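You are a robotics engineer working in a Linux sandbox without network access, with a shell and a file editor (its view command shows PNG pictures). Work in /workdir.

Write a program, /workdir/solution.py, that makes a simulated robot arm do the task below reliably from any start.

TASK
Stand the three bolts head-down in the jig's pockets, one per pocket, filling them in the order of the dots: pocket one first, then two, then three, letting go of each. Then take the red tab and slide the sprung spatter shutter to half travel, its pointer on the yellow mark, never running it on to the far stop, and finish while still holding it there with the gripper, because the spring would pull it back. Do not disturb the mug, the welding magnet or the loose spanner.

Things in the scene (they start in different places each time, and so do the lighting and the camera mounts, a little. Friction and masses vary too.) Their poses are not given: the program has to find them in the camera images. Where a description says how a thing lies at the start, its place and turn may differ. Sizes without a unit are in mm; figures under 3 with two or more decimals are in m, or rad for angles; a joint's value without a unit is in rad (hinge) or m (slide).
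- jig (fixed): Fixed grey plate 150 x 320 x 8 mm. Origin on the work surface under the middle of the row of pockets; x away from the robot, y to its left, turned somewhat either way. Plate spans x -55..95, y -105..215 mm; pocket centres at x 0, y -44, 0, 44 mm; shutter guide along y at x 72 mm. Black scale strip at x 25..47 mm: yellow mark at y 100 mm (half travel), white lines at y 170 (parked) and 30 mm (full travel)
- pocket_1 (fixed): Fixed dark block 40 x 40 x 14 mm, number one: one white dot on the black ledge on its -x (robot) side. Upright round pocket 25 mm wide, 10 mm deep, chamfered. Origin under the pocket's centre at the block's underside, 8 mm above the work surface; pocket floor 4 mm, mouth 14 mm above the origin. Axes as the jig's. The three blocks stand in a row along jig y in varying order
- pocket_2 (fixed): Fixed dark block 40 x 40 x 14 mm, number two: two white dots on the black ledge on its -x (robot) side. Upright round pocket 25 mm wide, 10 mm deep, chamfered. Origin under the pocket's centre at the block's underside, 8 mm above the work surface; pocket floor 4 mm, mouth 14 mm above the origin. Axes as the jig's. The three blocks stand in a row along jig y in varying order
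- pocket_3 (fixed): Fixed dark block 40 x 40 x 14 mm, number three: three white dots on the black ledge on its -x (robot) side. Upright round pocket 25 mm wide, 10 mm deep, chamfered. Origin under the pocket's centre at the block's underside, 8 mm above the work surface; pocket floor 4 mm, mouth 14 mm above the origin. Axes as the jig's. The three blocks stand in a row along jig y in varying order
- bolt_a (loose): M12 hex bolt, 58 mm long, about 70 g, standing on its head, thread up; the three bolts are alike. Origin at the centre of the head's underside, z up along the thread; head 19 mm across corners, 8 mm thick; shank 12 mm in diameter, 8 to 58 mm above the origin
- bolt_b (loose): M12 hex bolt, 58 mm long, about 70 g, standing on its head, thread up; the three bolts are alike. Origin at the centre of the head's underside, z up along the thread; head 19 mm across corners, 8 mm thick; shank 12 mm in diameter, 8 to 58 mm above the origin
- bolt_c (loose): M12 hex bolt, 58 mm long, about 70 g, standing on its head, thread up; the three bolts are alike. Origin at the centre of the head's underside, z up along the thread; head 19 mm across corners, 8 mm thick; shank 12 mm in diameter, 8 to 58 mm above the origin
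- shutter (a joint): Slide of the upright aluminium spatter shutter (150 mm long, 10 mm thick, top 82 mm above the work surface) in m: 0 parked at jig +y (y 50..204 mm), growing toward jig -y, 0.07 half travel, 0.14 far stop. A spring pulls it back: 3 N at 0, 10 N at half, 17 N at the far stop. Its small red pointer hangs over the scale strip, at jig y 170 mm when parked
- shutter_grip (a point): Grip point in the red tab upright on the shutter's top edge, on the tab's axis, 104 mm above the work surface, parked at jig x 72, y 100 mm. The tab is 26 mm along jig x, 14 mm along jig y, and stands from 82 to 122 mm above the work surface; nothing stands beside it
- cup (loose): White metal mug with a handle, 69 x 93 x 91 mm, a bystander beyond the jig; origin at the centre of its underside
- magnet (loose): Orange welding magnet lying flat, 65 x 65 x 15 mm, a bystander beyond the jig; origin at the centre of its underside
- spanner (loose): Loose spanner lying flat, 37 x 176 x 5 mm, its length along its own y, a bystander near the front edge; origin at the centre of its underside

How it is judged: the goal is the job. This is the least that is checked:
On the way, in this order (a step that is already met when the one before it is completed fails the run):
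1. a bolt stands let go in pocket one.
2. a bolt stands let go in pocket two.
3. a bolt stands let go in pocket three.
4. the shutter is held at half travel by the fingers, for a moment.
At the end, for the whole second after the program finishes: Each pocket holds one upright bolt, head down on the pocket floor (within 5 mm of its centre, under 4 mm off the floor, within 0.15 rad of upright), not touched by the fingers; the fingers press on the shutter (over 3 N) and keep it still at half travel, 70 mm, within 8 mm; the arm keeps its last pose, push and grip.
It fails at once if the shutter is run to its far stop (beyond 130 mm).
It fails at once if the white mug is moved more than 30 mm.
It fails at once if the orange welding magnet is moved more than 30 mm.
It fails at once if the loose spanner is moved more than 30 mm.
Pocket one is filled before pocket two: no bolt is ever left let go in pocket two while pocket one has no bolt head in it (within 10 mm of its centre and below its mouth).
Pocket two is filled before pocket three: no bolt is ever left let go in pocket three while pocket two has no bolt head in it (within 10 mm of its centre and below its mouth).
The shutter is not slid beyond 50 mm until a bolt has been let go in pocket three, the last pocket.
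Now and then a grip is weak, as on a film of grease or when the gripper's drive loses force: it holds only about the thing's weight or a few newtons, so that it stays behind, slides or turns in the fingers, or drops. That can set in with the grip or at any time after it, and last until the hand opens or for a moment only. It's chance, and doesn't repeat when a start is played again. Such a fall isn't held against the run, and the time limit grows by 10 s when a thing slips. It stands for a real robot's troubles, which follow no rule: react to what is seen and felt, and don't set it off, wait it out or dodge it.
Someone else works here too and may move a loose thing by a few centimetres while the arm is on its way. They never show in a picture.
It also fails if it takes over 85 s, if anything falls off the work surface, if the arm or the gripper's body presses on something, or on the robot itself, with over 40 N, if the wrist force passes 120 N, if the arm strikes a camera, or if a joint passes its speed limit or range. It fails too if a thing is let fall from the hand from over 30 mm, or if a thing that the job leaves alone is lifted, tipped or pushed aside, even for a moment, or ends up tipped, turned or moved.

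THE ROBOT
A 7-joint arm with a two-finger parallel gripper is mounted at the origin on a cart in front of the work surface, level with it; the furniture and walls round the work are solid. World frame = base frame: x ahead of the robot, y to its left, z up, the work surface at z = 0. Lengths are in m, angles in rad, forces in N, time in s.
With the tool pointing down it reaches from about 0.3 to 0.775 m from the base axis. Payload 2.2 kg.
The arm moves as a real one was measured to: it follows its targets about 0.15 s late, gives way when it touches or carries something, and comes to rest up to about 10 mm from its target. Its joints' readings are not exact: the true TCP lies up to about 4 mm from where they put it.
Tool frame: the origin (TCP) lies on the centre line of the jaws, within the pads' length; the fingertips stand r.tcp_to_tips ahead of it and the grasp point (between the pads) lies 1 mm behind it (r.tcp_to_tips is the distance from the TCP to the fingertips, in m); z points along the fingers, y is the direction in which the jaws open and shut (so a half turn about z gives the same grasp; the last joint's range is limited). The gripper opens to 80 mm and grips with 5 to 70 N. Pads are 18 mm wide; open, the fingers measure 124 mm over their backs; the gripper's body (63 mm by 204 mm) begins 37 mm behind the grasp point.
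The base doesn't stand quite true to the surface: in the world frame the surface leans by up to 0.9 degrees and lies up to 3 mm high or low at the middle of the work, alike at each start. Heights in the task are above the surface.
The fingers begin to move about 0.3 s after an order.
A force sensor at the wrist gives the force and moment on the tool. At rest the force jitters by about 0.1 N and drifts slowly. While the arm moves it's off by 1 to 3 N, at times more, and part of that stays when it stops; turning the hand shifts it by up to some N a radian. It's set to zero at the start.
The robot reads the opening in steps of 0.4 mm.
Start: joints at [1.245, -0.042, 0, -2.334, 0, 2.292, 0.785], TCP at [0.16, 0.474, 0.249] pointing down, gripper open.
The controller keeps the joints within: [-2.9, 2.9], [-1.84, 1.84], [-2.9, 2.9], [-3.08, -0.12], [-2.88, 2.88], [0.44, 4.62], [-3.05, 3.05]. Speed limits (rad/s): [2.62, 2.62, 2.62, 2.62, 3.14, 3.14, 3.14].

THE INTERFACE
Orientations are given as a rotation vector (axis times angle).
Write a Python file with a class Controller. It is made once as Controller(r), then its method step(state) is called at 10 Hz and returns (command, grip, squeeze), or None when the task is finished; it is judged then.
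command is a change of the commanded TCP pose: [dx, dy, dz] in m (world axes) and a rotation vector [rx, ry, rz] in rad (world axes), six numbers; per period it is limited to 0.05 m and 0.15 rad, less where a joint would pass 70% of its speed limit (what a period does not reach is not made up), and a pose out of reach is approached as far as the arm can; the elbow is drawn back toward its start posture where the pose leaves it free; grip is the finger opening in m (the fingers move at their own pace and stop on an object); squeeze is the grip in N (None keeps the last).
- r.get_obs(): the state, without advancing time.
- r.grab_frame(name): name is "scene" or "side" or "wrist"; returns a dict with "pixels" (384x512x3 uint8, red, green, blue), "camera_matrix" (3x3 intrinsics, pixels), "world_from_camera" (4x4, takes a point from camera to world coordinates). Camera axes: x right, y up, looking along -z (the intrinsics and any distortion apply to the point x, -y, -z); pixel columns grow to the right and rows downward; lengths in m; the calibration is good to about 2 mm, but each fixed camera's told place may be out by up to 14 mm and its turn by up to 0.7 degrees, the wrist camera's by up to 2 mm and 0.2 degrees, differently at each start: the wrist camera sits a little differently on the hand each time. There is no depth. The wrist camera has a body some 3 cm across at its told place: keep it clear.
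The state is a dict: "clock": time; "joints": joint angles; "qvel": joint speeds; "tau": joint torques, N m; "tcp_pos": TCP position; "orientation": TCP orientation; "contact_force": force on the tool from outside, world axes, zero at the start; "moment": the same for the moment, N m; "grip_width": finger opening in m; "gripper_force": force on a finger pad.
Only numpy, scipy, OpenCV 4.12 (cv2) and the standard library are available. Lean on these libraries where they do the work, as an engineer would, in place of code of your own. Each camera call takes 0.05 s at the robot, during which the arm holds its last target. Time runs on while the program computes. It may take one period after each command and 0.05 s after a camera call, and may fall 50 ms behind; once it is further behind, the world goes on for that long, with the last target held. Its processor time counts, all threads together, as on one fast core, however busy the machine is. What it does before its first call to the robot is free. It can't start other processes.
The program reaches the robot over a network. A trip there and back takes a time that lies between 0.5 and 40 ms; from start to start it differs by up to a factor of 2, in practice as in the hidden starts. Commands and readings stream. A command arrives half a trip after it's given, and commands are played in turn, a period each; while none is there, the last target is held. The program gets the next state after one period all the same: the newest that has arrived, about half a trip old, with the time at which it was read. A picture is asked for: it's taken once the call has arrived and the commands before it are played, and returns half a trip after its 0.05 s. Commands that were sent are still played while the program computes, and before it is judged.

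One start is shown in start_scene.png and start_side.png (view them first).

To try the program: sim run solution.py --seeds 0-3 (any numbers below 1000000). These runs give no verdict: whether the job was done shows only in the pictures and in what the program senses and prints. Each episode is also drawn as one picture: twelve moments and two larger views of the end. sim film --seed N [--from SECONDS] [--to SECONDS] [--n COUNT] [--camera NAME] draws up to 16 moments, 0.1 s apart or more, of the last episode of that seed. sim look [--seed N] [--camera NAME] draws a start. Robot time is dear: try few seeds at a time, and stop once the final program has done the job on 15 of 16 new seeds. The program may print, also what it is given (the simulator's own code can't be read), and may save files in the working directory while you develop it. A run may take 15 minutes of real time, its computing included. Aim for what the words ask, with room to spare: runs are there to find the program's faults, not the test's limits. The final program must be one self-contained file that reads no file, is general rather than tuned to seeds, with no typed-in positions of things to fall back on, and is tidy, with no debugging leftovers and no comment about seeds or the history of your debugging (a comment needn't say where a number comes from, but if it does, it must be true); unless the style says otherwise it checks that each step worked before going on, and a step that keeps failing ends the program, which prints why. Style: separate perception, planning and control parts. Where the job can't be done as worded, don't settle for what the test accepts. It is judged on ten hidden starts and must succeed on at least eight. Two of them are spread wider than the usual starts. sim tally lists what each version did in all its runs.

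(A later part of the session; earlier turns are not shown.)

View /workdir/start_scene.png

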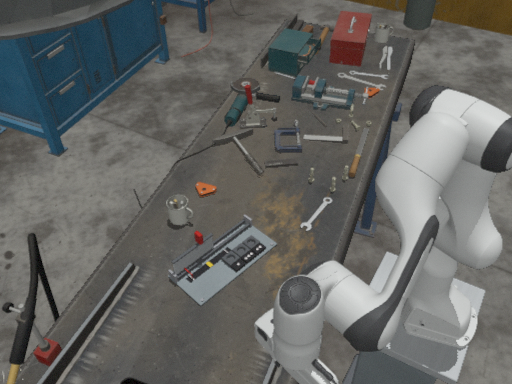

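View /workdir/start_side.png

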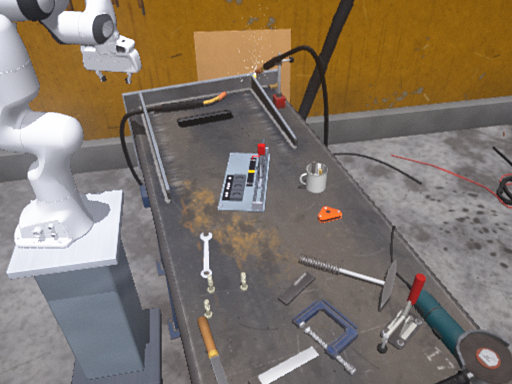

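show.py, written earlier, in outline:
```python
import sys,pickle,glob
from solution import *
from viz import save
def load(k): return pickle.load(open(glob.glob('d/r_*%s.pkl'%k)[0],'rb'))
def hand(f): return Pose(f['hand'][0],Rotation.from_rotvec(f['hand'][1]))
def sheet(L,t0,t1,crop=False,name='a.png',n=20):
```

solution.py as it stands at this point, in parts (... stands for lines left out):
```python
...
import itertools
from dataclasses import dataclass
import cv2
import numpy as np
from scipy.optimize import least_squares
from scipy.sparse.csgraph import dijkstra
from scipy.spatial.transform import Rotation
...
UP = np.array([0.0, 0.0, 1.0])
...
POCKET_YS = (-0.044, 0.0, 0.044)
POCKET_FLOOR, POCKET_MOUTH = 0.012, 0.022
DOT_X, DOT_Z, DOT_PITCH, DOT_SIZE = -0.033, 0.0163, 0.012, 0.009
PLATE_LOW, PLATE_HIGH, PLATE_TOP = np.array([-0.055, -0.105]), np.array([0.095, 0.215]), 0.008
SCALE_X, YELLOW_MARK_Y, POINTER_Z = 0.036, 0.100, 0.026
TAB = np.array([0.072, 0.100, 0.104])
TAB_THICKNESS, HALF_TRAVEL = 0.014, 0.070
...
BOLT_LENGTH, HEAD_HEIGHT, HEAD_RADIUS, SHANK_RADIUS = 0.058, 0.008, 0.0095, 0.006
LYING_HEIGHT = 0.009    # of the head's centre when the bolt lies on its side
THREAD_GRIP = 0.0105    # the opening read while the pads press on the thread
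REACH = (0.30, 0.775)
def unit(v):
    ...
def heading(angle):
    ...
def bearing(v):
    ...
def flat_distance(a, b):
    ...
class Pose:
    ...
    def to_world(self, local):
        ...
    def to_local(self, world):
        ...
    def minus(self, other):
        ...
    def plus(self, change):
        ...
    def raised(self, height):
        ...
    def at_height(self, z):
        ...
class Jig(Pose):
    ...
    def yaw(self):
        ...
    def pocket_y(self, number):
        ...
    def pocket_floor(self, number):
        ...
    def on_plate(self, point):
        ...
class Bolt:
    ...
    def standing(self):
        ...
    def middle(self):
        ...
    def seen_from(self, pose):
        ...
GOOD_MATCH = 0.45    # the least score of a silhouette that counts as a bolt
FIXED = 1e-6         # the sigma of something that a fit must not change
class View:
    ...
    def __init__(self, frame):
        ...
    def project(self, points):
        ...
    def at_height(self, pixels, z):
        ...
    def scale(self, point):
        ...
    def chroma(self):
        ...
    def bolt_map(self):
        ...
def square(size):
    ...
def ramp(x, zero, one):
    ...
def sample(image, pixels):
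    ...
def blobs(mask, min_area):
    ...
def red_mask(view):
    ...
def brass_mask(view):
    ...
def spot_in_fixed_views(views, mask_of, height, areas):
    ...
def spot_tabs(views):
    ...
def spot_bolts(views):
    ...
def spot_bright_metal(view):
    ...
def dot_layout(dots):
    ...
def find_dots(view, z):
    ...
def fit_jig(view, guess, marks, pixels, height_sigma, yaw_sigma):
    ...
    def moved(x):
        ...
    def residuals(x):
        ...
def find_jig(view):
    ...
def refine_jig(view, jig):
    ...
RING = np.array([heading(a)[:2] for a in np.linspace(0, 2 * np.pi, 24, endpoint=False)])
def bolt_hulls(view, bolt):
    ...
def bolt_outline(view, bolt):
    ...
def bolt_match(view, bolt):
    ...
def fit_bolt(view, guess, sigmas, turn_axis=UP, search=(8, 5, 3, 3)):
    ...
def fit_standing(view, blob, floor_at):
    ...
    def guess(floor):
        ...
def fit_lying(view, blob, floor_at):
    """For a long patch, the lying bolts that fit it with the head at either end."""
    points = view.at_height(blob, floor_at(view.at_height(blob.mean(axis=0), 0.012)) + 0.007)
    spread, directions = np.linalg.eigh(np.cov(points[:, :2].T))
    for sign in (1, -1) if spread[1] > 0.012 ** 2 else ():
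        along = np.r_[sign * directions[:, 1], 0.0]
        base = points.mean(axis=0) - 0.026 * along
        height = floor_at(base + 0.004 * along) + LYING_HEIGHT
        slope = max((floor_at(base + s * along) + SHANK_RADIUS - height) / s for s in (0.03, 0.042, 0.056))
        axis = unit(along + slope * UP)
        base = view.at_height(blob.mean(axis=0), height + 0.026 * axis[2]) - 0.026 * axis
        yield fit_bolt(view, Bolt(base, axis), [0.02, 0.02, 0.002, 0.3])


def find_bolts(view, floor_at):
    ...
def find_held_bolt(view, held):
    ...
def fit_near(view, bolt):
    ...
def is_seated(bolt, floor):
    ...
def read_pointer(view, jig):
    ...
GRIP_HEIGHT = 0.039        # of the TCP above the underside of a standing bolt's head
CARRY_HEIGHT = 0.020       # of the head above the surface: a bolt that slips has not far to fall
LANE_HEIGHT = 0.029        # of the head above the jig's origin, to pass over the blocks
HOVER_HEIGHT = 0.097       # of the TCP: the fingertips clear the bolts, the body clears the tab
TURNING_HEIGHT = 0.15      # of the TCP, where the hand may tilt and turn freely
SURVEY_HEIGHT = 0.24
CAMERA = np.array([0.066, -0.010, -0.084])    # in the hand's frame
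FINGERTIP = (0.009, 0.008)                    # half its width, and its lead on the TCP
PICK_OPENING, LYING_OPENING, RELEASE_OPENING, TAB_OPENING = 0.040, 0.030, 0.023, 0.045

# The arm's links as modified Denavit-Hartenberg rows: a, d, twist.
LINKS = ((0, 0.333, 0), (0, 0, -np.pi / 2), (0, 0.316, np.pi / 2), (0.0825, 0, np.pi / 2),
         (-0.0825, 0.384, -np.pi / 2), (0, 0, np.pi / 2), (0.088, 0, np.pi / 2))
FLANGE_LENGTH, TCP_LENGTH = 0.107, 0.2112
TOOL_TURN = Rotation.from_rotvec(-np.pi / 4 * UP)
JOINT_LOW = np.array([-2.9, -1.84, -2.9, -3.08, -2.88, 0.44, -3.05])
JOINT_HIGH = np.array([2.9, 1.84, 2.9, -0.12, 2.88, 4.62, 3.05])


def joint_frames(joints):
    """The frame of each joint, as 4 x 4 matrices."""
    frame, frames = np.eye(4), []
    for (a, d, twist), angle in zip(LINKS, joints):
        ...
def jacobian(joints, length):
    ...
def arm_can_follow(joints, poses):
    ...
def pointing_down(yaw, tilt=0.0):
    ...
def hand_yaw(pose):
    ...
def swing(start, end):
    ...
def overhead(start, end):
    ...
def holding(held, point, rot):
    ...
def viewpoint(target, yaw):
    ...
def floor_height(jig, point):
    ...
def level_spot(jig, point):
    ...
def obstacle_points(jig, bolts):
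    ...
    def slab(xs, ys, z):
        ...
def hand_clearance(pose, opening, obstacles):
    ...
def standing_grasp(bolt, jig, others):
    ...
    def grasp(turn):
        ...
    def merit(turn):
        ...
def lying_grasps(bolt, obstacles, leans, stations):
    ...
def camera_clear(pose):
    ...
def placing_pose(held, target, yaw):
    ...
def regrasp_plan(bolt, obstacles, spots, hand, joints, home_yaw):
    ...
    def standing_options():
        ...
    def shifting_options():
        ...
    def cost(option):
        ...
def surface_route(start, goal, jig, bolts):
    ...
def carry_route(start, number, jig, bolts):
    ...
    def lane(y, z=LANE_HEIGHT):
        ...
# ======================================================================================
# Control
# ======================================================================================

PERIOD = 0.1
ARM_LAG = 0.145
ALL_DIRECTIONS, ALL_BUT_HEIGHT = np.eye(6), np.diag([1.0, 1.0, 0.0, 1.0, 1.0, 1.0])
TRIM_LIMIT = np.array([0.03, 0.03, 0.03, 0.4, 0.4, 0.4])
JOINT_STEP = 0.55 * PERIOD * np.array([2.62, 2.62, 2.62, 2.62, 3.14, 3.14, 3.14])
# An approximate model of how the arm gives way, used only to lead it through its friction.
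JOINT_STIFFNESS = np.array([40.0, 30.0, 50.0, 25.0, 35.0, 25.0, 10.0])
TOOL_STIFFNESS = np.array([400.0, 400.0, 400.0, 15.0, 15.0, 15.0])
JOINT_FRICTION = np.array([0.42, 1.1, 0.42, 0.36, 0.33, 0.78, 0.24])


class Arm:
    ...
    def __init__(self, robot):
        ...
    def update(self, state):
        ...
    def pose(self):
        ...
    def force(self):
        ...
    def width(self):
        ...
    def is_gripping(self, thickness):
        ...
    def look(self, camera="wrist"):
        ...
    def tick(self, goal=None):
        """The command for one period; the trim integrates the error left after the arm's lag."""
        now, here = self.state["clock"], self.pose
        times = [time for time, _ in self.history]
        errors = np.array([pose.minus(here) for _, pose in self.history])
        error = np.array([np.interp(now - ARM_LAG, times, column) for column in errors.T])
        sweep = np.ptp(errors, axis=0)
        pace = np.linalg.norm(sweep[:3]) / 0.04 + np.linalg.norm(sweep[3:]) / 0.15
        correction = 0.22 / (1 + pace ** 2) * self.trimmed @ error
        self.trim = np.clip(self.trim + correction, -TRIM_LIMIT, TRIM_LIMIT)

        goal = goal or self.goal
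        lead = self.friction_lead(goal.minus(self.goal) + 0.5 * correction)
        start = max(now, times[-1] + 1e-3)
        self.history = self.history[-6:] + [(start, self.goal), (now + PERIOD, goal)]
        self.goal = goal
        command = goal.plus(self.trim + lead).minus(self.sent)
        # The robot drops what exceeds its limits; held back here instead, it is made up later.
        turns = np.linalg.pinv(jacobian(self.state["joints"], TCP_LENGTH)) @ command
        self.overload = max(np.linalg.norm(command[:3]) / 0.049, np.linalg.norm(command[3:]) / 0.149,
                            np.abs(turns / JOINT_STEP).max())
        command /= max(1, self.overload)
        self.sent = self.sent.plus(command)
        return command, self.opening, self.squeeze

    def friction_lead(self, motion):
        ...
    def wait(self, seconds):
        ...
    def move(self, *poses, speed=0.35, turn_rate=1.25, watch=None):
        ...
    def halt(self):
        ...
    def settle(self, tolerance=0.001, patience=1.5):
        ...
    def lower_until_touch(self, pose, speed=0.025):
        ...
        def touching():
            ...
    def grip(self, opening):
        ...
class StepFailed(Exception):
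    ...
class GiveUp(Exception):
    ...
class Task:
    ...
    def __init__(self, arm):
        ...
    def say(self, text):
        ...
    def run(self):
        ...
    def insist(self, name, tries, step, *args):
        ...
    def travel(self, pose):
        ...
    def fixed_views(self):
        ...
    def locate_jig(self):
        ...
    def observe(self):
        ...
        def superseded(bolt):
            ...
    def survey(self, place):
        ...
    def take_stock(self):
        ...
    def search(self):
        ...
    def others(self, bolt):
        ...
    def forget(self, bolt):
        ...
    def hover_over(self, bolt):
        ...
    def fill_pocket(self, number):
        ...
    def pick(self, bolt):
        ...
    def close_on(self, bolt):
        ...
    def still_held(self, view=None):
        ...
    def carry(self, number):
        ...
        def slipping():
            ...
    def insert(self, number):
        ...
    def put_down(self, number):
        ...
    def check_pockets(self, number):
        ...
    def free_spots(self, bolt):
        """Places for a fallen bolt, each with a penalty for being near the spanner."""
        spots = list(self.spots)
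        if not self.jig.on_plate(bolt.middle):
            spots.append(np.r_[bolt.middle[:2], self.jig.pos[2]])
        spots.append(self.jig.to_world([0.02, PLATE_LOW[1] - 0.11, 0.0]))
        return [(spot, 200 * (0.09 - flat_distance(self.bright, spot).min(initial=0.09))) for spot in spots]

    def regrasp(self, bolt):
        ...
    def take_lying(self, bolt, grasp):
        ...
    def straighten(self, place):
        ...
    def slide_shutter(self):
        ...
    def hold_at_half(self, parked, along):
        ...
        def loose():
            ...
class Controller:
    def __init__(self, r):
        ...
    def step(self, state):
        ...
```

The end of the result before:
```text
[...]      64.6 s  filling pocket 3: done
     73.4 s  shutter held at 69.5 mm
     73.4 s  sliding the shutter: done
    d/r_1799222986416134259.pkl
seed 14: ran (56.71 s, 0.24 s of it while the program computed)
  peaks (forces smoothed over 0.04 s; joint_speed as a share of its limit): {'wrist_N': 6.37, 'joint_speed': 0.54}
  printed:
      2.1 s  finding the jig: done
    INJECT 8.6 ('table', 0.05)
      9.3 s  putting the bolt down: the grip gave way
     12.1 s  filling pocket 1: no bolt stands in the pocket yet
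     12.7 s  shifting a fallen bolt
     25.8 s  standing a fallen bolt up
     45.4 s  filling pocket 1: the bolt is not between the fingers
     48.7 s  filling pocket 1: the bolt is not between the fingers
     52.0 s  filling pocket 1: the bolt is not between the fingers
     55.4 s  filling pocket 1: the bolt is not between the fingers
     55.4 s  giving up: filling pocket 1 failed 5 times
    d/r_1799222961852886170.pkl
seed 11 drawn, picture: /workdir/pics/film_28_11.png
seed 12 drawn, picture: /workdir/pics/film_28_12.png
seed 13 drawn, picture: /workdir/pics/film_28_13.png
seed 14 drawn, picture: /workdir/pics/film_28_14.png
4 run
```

```bash
cd /workdir; wc -l solution.py; grep -E '^(def|class) |^    def ' solution.py | sort | uniq -d; python3 show.py 6170 12 50 >/dev/null; python3 show.py 6170 36 46 t b.png | awk 'NR%3==0' | cut -c1-175; python3 - <<'E'
from show import *
L=load('6170');j=find_jig(View(L['fr'][3]));print(j.pos*1000,j.yaw*57)
for s in L['st'][360:460:10]: print(round(s[0]['clock'],1),s[0]['joints']*57.3)
E
```

View /workdir/a.png

```text
1327 solution.py
36.27 [ 597.6 -207.9   56.5] [-13.4  -1.9  -9.8] [ 0.4  4.7 -0.9] [-1.3  0.3 -1.8  2.7 59.1 16. ] [-0.2  0.6 -0.8] 29.9 0.0
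36.58 [ 602.4 -207.    60.4] [-13.7   1.6   2.8] [ -8.   -1.2 -16.3] [ 2.9 -0.3 -4.   5.7 56.7 22. ] [-0.8  0.8  0.6] 29.9 0.0
36.88 [ 602.4 -207.    60.4] [-11.5   3.7   2.2] [-6.3 -4.7 -4.6] [10.2 -2.6 -5.9 10.6 60.3 28. ] [-0.1  0.8  0.2] 29.9 0.0
37.17 [ 604.1 -206.7   61.6] [-13.1   2.   -0.3] [-1.2 -2.8  5.1] [18.  -4.3 -6.5 12.4 62.2 26.3] [-0.4 -0.   0.2] 29.9 0.0
37.48 [ 604.1 -206.7   61.6] [-12.3   2.2   1. ] [ 0.7 -5.   7.9] [26.2 -5.7 -6.9 12.2 65.1 21.4] [-0.3 -0.   0.4] 29.9 0.0
37.77 [ 604.1 -206.7   63.5] [-12.    2.3  -0.3] [ 1.  -6.3  6.6] [30.  -7.2 -7.6 11.6 69.  16.7] [-0.4  0.2  0.2] 29.9 0.0
38.08 [ 604.1 -206.7   63.5] [-11.8   2.3   0.2] [ 0.  -7.7  4.7] [30.  -8.7 -7.7 11.3 73.8 13.1] [0.2 0.3 0.1] 29.9 0.0
38.38 [ 604.1 -206.7   71.2] [-11.8   1.7  -6.8] [-1.6 -8.7  2.6] [ 30.  -10.   -7.2  11.8  79.2  11.1] [-0.3  0.  -0.1] 29.9 0.0
38.67 [ 604.1 -206.7   71.2] [-12.    0.3  -4.5] [-3.8 -6.9  3.5] [ 30.  -10.5  -3.7  13.9  84.4   9. ] [-0.3 -0.3  0.7] 29.9 0.0
38.98 [ 604.1 -206.7   86.4] [-13.1  -1.1 -14.7] [-5.5  0.5  4.1] [ 30.  -10.2  -1.1  16.8  86.    6.7] [-0.6 -0.3 -0.7] 29.9 0.0
39.27 [ 604.1 -206.7  107.3] [-13.   -2.5 -21.6] [-9.1  7.4  6.4] [30.  -8.8  2.2 21.8 82.7  3. ] [-0.6 -0.1  0.2] 29.9 0.0
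39.58 [ 604.1 -206.7  107.3] [-10.5  -1.6  -6.6] [-6.3 -0.3  3.7] [30.  -7.8  2.7 25.5 81.   0.9] [-0.1  0.1  0.2] 29.9 0.0
39.88 [ 603.6 -206.8  150. ] [-10.4  -0.6 -36.9] [-5.5 15.6 -5. ] [30.  -7.3  2.3 27.8 80.6  1.6] [-0.2 -0.   0. ] 29.9 0.0
40.17 [ 600.1 -207.3  150. ] [-4.  -0.7  3.7] [-22.2 119.4 -13.9] [30.  -7.   1.7 27.9 82.1  2.9] [-0.8 -0.5 -0.3] 29.9 0.0
40.48 [ 600.1 -207.3  150. ] [-6.1 -1.2  6.6] [  3.5  98.3 -11.3] [30.  -6.9 -1.  28.1 53.1  7.3] [-1.3  0.2  0.5] 29.9 0.0
40.77 [ 596.6 -207.9  150. ] [ 1.1 -3.3  2.6] [ -8.9 136.7 -10.9] [30.  -5.  -2.7 21.7 25.1 11.3] [ 0.1 -0.7  0.1] 29.9 0.0
41.08 [ 593.  -208.4  150. ] [ 4.1 -2.7  0.9] [-21.9 131.4  -8.8] [29.8 -4.1 -3.2 21.  13.5 13.3] [-0.5  0.3 -0.1] 29.9 0.0
41.38 [ 586.  -209.5  150. ] [ 4.8 -2.5 -0.8] [-54.7 187.4  -4.7] [29.7 -3.5 -3.2 23.  10.6 12.8] [ 0.5  1.  -0.8] 29.9 0.0
41.67 [ 579.2 -210.5  150. ] [-0.3 -2.  -2.4] [-26.2 164.6 -15.8] [29.9 -3.2 -3.  24.1  8.5 13.6] [ 1.4  0.1 -0.2] 29.9 0.0
41.98 [ 578.9 -210.6  112.1] [-12.9   2.   36.6] [ 22.2 -31.6  -8.6] [30.  -3.3 -2.6 20.2 13.2 15.2] [-0.6  0.3 -0.2] 29.9 0.0
42.27 [ 578.9 -210.6   99.4] [-18.5   7.5  10.2] [ 17.2 -44.9  -4. ] [30.  -4.8 -3.8 15.3 24.7 16.5] [-1.1 -0.5 -1.3] 29.9 0.0
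42.58 [ 578.9 -210.6   99.4] [-12.    4.1  -2.7] [ 12.7 -45.2  -4. ] [30.  -7.6 -1.4  7.5 46.2 18.7] [ 0.6 -0.2  0.3] 29.9 0.0
42.93 [ 578.9 -210.6   99.4] [-11.4   2.3   0.6] [  8.6 -25.9   1.9] [30.  -9.6 -1.2  0.6 69.  18.6] [ 0.2 -0.5 -0.1] 29.9 0.0
43.23 [ 578.9 -210.6   99.4] [-12.5   1.3   1.9] [ 3.4 -8.6  1.9] [ 30.  -10.6  -2.3  -2.9  78.4  17.2] [-0.5 -0.3 -0. ] 35.5 0.0
43.53 [ 579.  -210.6   98.6] [-13.7   0.    3. ] [-1.8  0.8  0.2] [ 30.  -10.9  -3.7  -2.8  79.5  16.7] [0.2 0.1 0.1] 40.1 0.0
43.83 [ 579.5 -211.6   80.2] [-15.3   1.1  18.2] [-0.4  5.7 -1. ] [ 30.  -10.8  -4.7  -1.5  77.1  17.2] [ 0.2 -0.  -0.1] 40.1 0.0
44.13 [ 579.6 -211.8   52.2] [-16.7   0.2  23.6] [ 5.2  4.5 -5.8] [ 30.  -11.1  -5.4  -3.   74.7  18.7] [ 0.5 -0.4 -0.7] 40.1 0.0
44.43 [ 579.6 -211.8   41.8] [-16.3  -0.2   4.8] [ 5.1  2.1 -6.8] [ 30.  -11.   -4.9  -5.2  73.6  21.5] [ 0.2  0.5 -0.6] 40.1 0.0
44.73 [ 579.6 -211.8   41.8] [-13.9  -0.2  -1.8] [ 3.9 -1.  -4.9] [ 30.  -10.9  -3.4  -7.8  73.5  24.9] [0.1 0.2 0.3] 40.1 0.0
45.03 [ 579.6 -211.8   41.8] [-12.7  -0.4  -0.9] [-1.  -1.6  3.8] [ 30.  -10.6  -2.8  -8.2  74.9  24.4] [-0.3  0.3  0.4] 40.1 0.0
45.33 [ 579.6 -211.8   43.7] [-12.4  -0.4  -2.6] [-3.7 -1.   5.3] [ 30.  -10.3  -2.3  -6.1  75.6  20.9] [-0.1  0.1  0.1] 40.1 0.0
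45.70 [ 579.6 -211.8   76.3] [-10.6  -0.4 -31.1] [-4.3 -3.5  2.5] [ 30.  -10.3  -1.5  -3.9  77.   19.1] [ 0.7 -0.  -1.2] 40.1 0.0
46.00 [ 579.6 -211.8   97. ] [ -7.8  -1.5 -11. ] [-3.2 -3.   1.9] [30.  -9.9 -1.6 -2.5 78.2 18.3] [-0.3 -0.   1.7] 40.1 0.0
[450.  141.9   2.4] 12.332638584366668
37.5 [ -6.7  80.7 -17.3 -29.8  -4.9  62.4  17. ]
38.5 [ -6.2  80.7 -19.3 -29.8  -3.2  62.4  16.8]
39.5 [ -6.1  79.8 -21.3 -27.4  -2.8  58.6  15.1]
40.5 [ -4.8  66.6 -19.1 -42.   -4.3  62.3  14.3]
41.5 [ -5.9  36.2 -13.5 -92.3  -2.6 109.8  17. ]
42.5 [ -14.8   28.1   -5.3 -117.8    7.5  147.3    7.1]
43.5 [ -15.1   28.1   -5.4 -115.6    4.1  143.6    9.5]
44.5 [ -17.5   35.4   -3.  -114.3    3.9  149.6    9.7]
45.6 [ -17.6   35.8   -2.8 -113.8    2.9  149.7   10.1]
46.6 [ -17.7   28.6   -2.8 -115.     2.   142.9   10.9]
```

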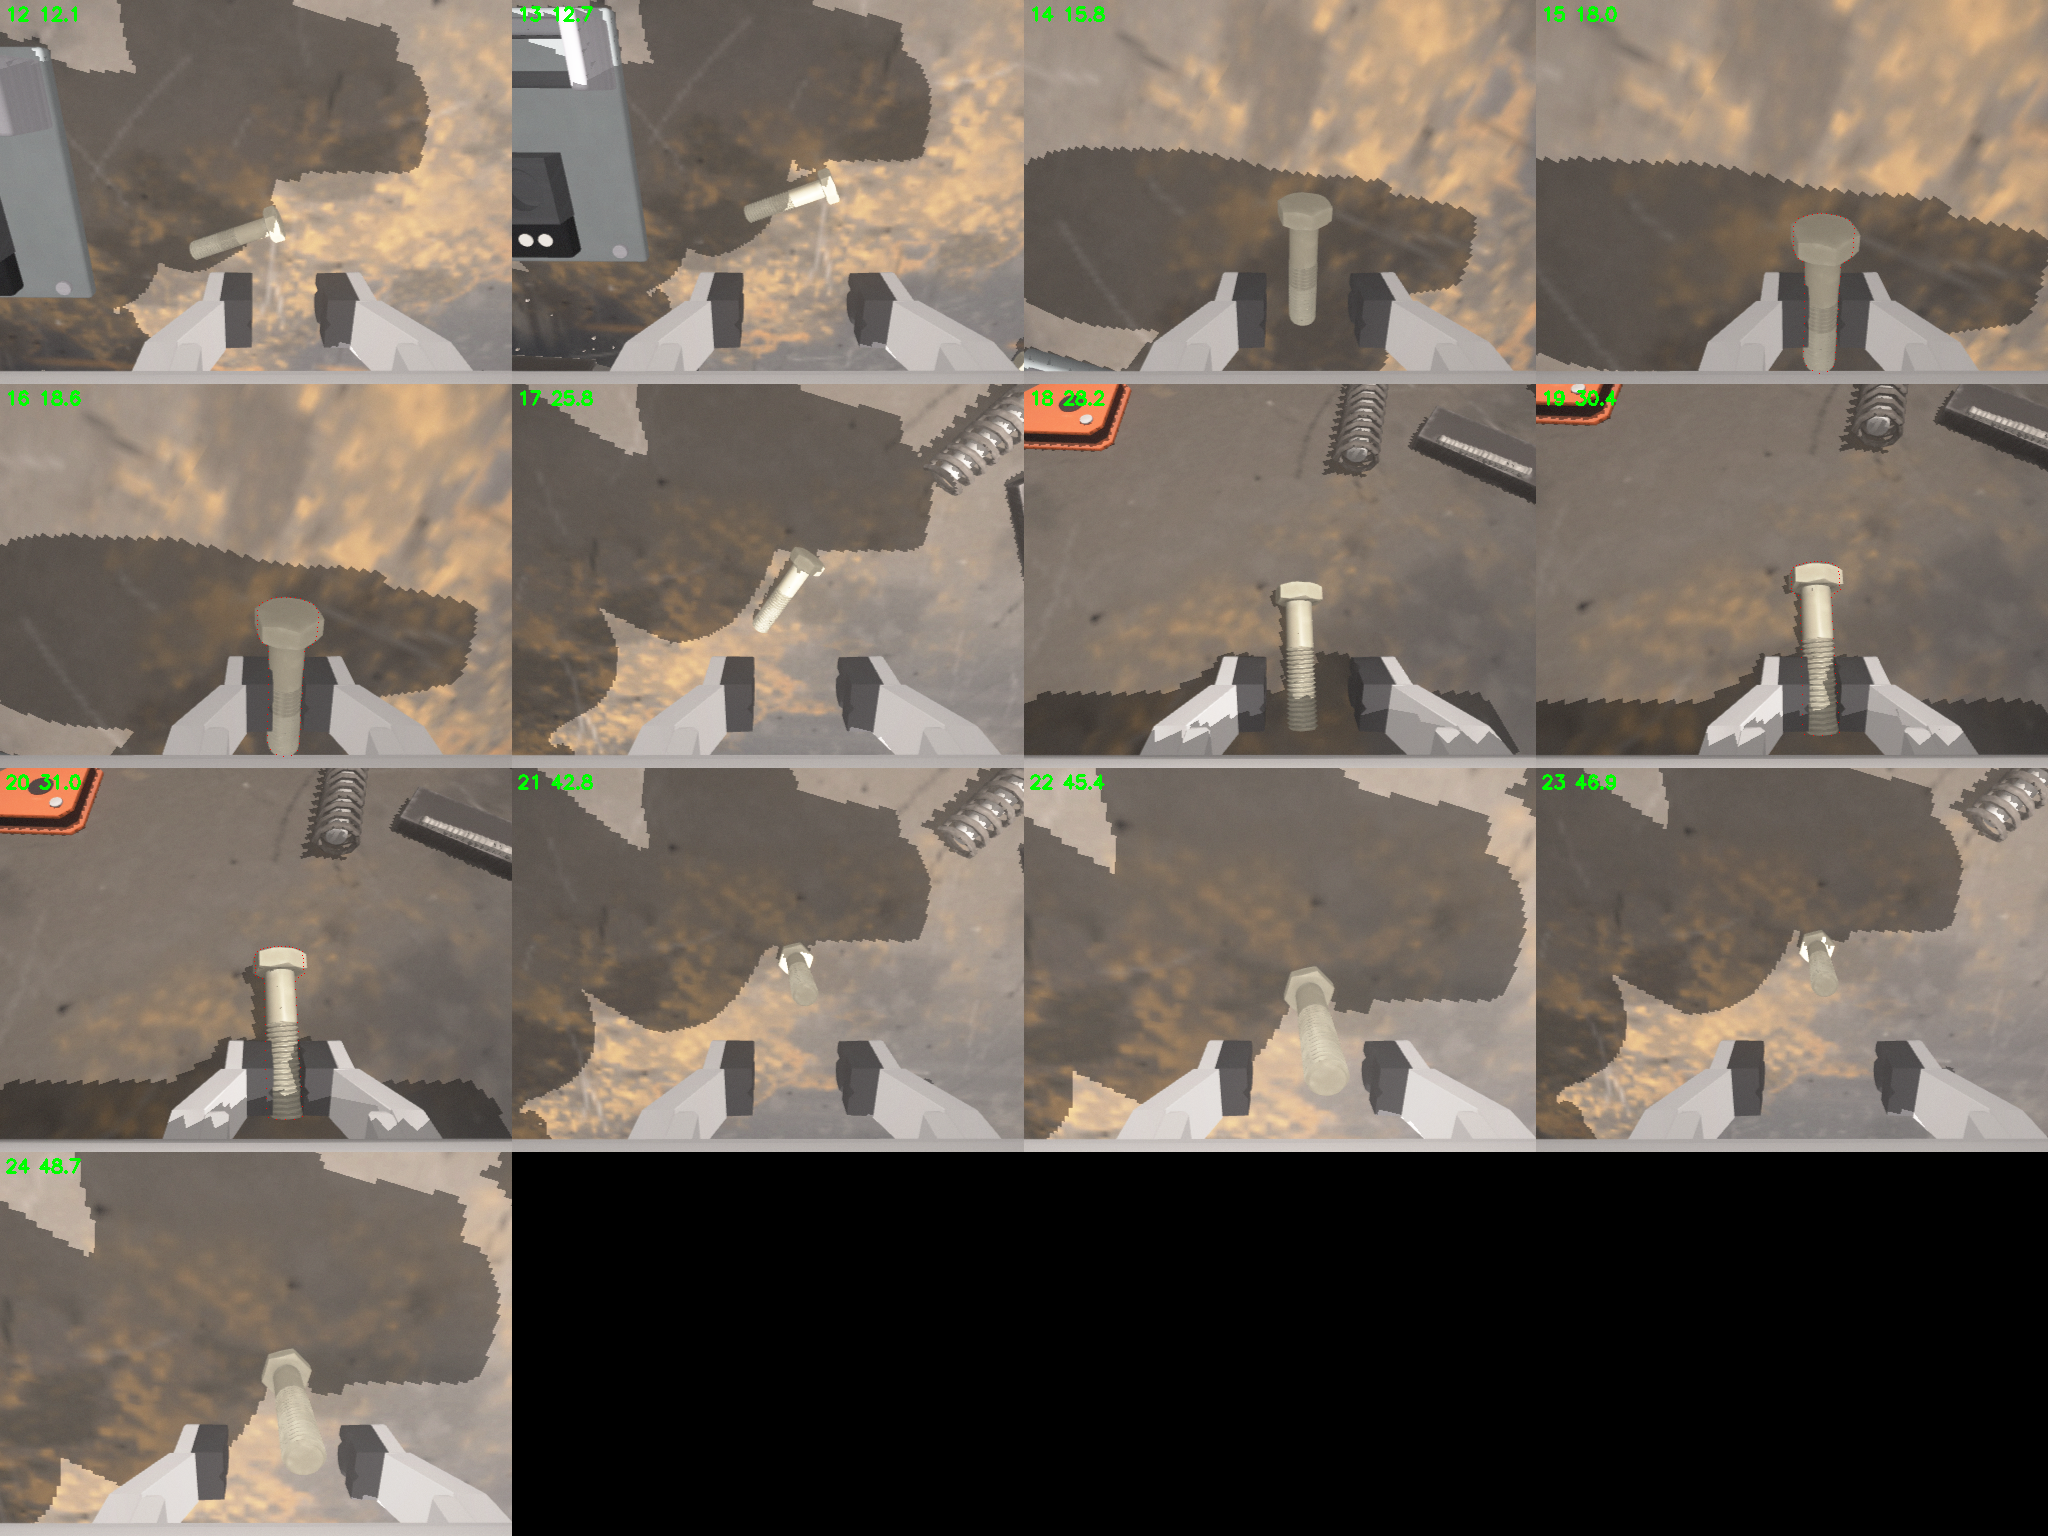

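```bash
cd /workdir; python3 - <<'E'
s=open('solution.py').read()
def rep(a,b):
    global s
    assert s.count(a)==1,(s.count(a),a)
    s=s.replace(a,b)
rep("TRIM_LIMIT = np.array([0.03, 0.03, 0.03, 0.4, 0.4, 0.4])\n","TRIM_FORCE = 22.0    # the trim never pushes on against a greater force\n")
rep('''        self.trim = np.clip(self.trim + correction, -TRIM_LIMIT, TRIM_LIMIT)
''','''        if np.linalg.norm(self.force) > TRIM_FORCE and correction[:3] @ self.force < 0:
            correction = np.zeros(6)
        self.trim = self.trim + correction
''')
rep("JOINT_HIGH = np.array([2.9, 1.84, 2.9, -0.12, 2.88, 4.62, 3.05])","JOINT_HIGH = np.array([2.9, 1.84, 2.9, -0.8, 2.88, 4.62, 3.05])    # the elbow is kept bent")
rep('''        slope = max((floor_at(base + s * along) + SHANK_RADIUS - height) / s for s in (0.03, 0.042, 0.056))''','''        slope = max((floor_at(base + s * along) + SHANK_RADIUS - height) / s
                    for s in (0.03, 0.042, 0.056))''')
rep('''        return [(spot, 200 * (0.09 - flat_distance(self.bright, spot).min(initial=0.09))) for spot in spots]''','''        return [(spot, 200 * (0.09 - flat_distance(self.bright, spot).min(initial=0.09)))
                for spot in spots]''')
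open('solution.py','w').write(s)
E
mk(){ (cat solution.py hook.txt; echo "PLAN=$2"; cat inj.txt) > $1; }
mk ib.py '[("table",.05)]'; sim run ib.py --seeds 14-15; sed -n '1,135p' solution.py
```

```text
seed 14: ran (75.64 s, 0.22 s of it while the program computed)
  peaks (forces smoothed over 0.04 s; joint_speed as a share of its limit): {'wrist_N': 10.7, 'joint_speed': 0.52}
  printed:
      2.1 s  finding the jig: done
    INJECT 8.6 ('table', 0.05)
      9.3 s  putting the bolt down: the grip gave way
     12.2 s  filling pocket 1: no bolt stands in the pocket yet
     12.7 s  standing a fallen bolt up
     18.1 s  poor grip: 14 N at 11 mm
     40.4 s  filling pocket 1: done
     53.3 s  filling pocket 2: done
     66.1 s  filling pocket 3: done
     74.3 s  shutter held at 71.7 mm
     74.3 s  sliding the shutter: done
    d/r_1799223097124298074.pkl
seed 15: stopped at 85.00 s: out of time (85.0 s, 1.87 s of it while the program computed)
  peaks (forces smoothed over 0.04 s; joint_speed as a share of its limit): {'wrist_N': 3.54, 'joint_speed': 0.44}
  printed:
      2.2 s  finding the jig: done
    INJECT 8.7 ('table', 0.05)
      9.4 s  putting the bolt down: the grip gave way
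     12.2 s  filling pocket 1: no bolt stands in the pocket yet
     12.9 s  shifting a fallen bolt
     24.5 s  shifting a fallen bolt
     35.4 s  filling pocket 1: the bolt still lies on its side
     35.7 s  shifting a fallen bolt
     46.6 s  shifting a fallen bolt
     57.5 s  filling pocket 1: the bolt still lies on its side
     57.9 s  shifting a fallen bolt
     68.8 s  shifting a fallen bolt
     79.7 s  filling pocket 1: the bolt still lies on its side
     80.0 s  shifting a fallen bolt
    d/r_1799223119712475030.pkl
seed 14 drawn, picture: /workdir/pics/film_30_14.png
seed 15 drawn, picture: /workdir/pics/film_30_15.png
2 run
"""Stand three bolts in the jig's numbered pockets, then hold the shutter at half travel.

Parts: perception (pictures to poses), planning (poses to waypoints), control (waypoints
to commands) and the task, which strings them together and checks each step.
Units are m, rad, N and s.
"""
import itertools
from dataclasses import dataclass

import cv2
import numpy as np
from scipy.optimize import least_squares
from scipy.sparse.csgraph import dijkstra
from scipy.spatial.transform import Rotation

cv2.setNumThreads(1)

UP = np.array([0.0, 0.0, 1.0])

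# The jig, in its own frame.
POCKET_YS = (-0.044, 0.0, 0.044)
POCKET_FLOOR, POCKET_MOUTH = 0.012, 0.022
DOT_X, DOT_Z, DOT_PITCH, DOT_SIZE = -0.033, 0.0163, 0.012, 0.009
PLATE_LOW, PLATE_HIGH, PLATE_TOP = np.array([-0.055, -0.105]), np.array([0.095, 0.215]), 0.008
SCALE_X, YELLOW_MARK_Y, POINTER_Z = 0.036, 0.100, 0.026
TAB = np.array([0.072, 0.100, 0.104])
TAB_THICKNESS, HALF_TRAVEL = 0.014, 0.070

# The bolt. The hexagonal head is modelled as a disc of its mean radius.
BOLT_LENGTH, HEAD_HEIGHT, HEAD_RADIUS, SHANK_RADIUS = 0.058, 0.008, 0.0095, 0.006
LYING_HEIGHT = 0.009    # of the head's centre when the bolt lies on its side
THREAD_GRIP = 0.0105    # the opening read while the pads press on the thread

REACH = (0.30, 0.775)


def unit(v):
    return v / np.linalg.norm(v)


def heading(angle):
    return np.array([np.cos(angle), np.sin(angle), 0.0])


def bearing(v):
    return np.arctan2(v[1], v[0])


def flat_distance(a, b):
    return np.linalg.norm((a - b)[..., :2], axis=-1)


@dataclass(eq=False)
class Pose:
    pos: np.ndarray
    rot: Rotation

    def to_world(self, local):
        return self.pos + self.rot.apply(local)

    def to_local(self, world):
        return self.rot.apply(world - self.pos, inverse=True)

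    def minus(self, other):
        """The shift and the rotation vector that lead from the other pose to this one."""
        return np.r_[self.pos - other.pos, (self.rot * other.rot.inv()).as_rotvec()]

    def plus(self, change):
        return Pose(self.pos + change[:3], Rotation.from_rotvec(change[3:]) * self.rot)

    def raised(self, height):
        return Pose(self.pos + height * UP, self.rot)

    def at_height(self, z):
        return self.raised(z - self.pos[2])


@dataclass(eq=False)
class Jig(Pose):
    """The jig's pose and the number of dots on each block, in the order of POCKET_YS."""
    dots: tuple

    @property
    def yaw(self):
        return bearing(self.rot.apply([1.0, 0.0, 0.0]))

    def pocket_y(self, number):
        return POCKET_YS[self.dots.index(number)]

    def pocket_floor(self, number):
        return self.to_world([0.0, self.pocket_y(number), POCKET_FLOOR])

    def on_plate(self, point):
        xy = self.to_local(point)[:2]
        return bool(np.all(xy > PLATE_LOW) and np.all(xy < PLATE_HIGH))


@dataclass(eq=False)
class Bolt:
    """The centre of the head's underside, the direction of the thread, and the match (0..1)."""
    base: np.ndarray
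    axis: np.ndarray
    score: float = 0.0

    @property
    def standing(self):
        return self.axis[2] > 0.9

    @property
    def middle(self):
        return self.base + self.axis * BOLT_LENGTH / 2

    def seen_from(self, pose):
        return Bolt(pose.to_local(self.base), pose.rot.apply(self.axis, inverse=True), self.score)


# ======================================================================================
# Perception
# ======================================================================================

GOOD_MATCH = 0.45    # the least score of a silhouette that counts as a bolt
FIXED = 1e-6         # the sigma of something that a fit must not change


class View:
    """A picture with its camera model."""

    def __init__(self, frame):
        self.pixels = frame["pixels"]
        self.matrix = frame["camera_matrix"]
        self.origin = frame["world_from_camera"][:3, 3]
        self.axes = frame["world_from_camera"][:3, :3] * [1, -1, -1]
        self.hand = None    # for a wrist picture, the hand's pose when it was taken
        self._bolt_map = None
```

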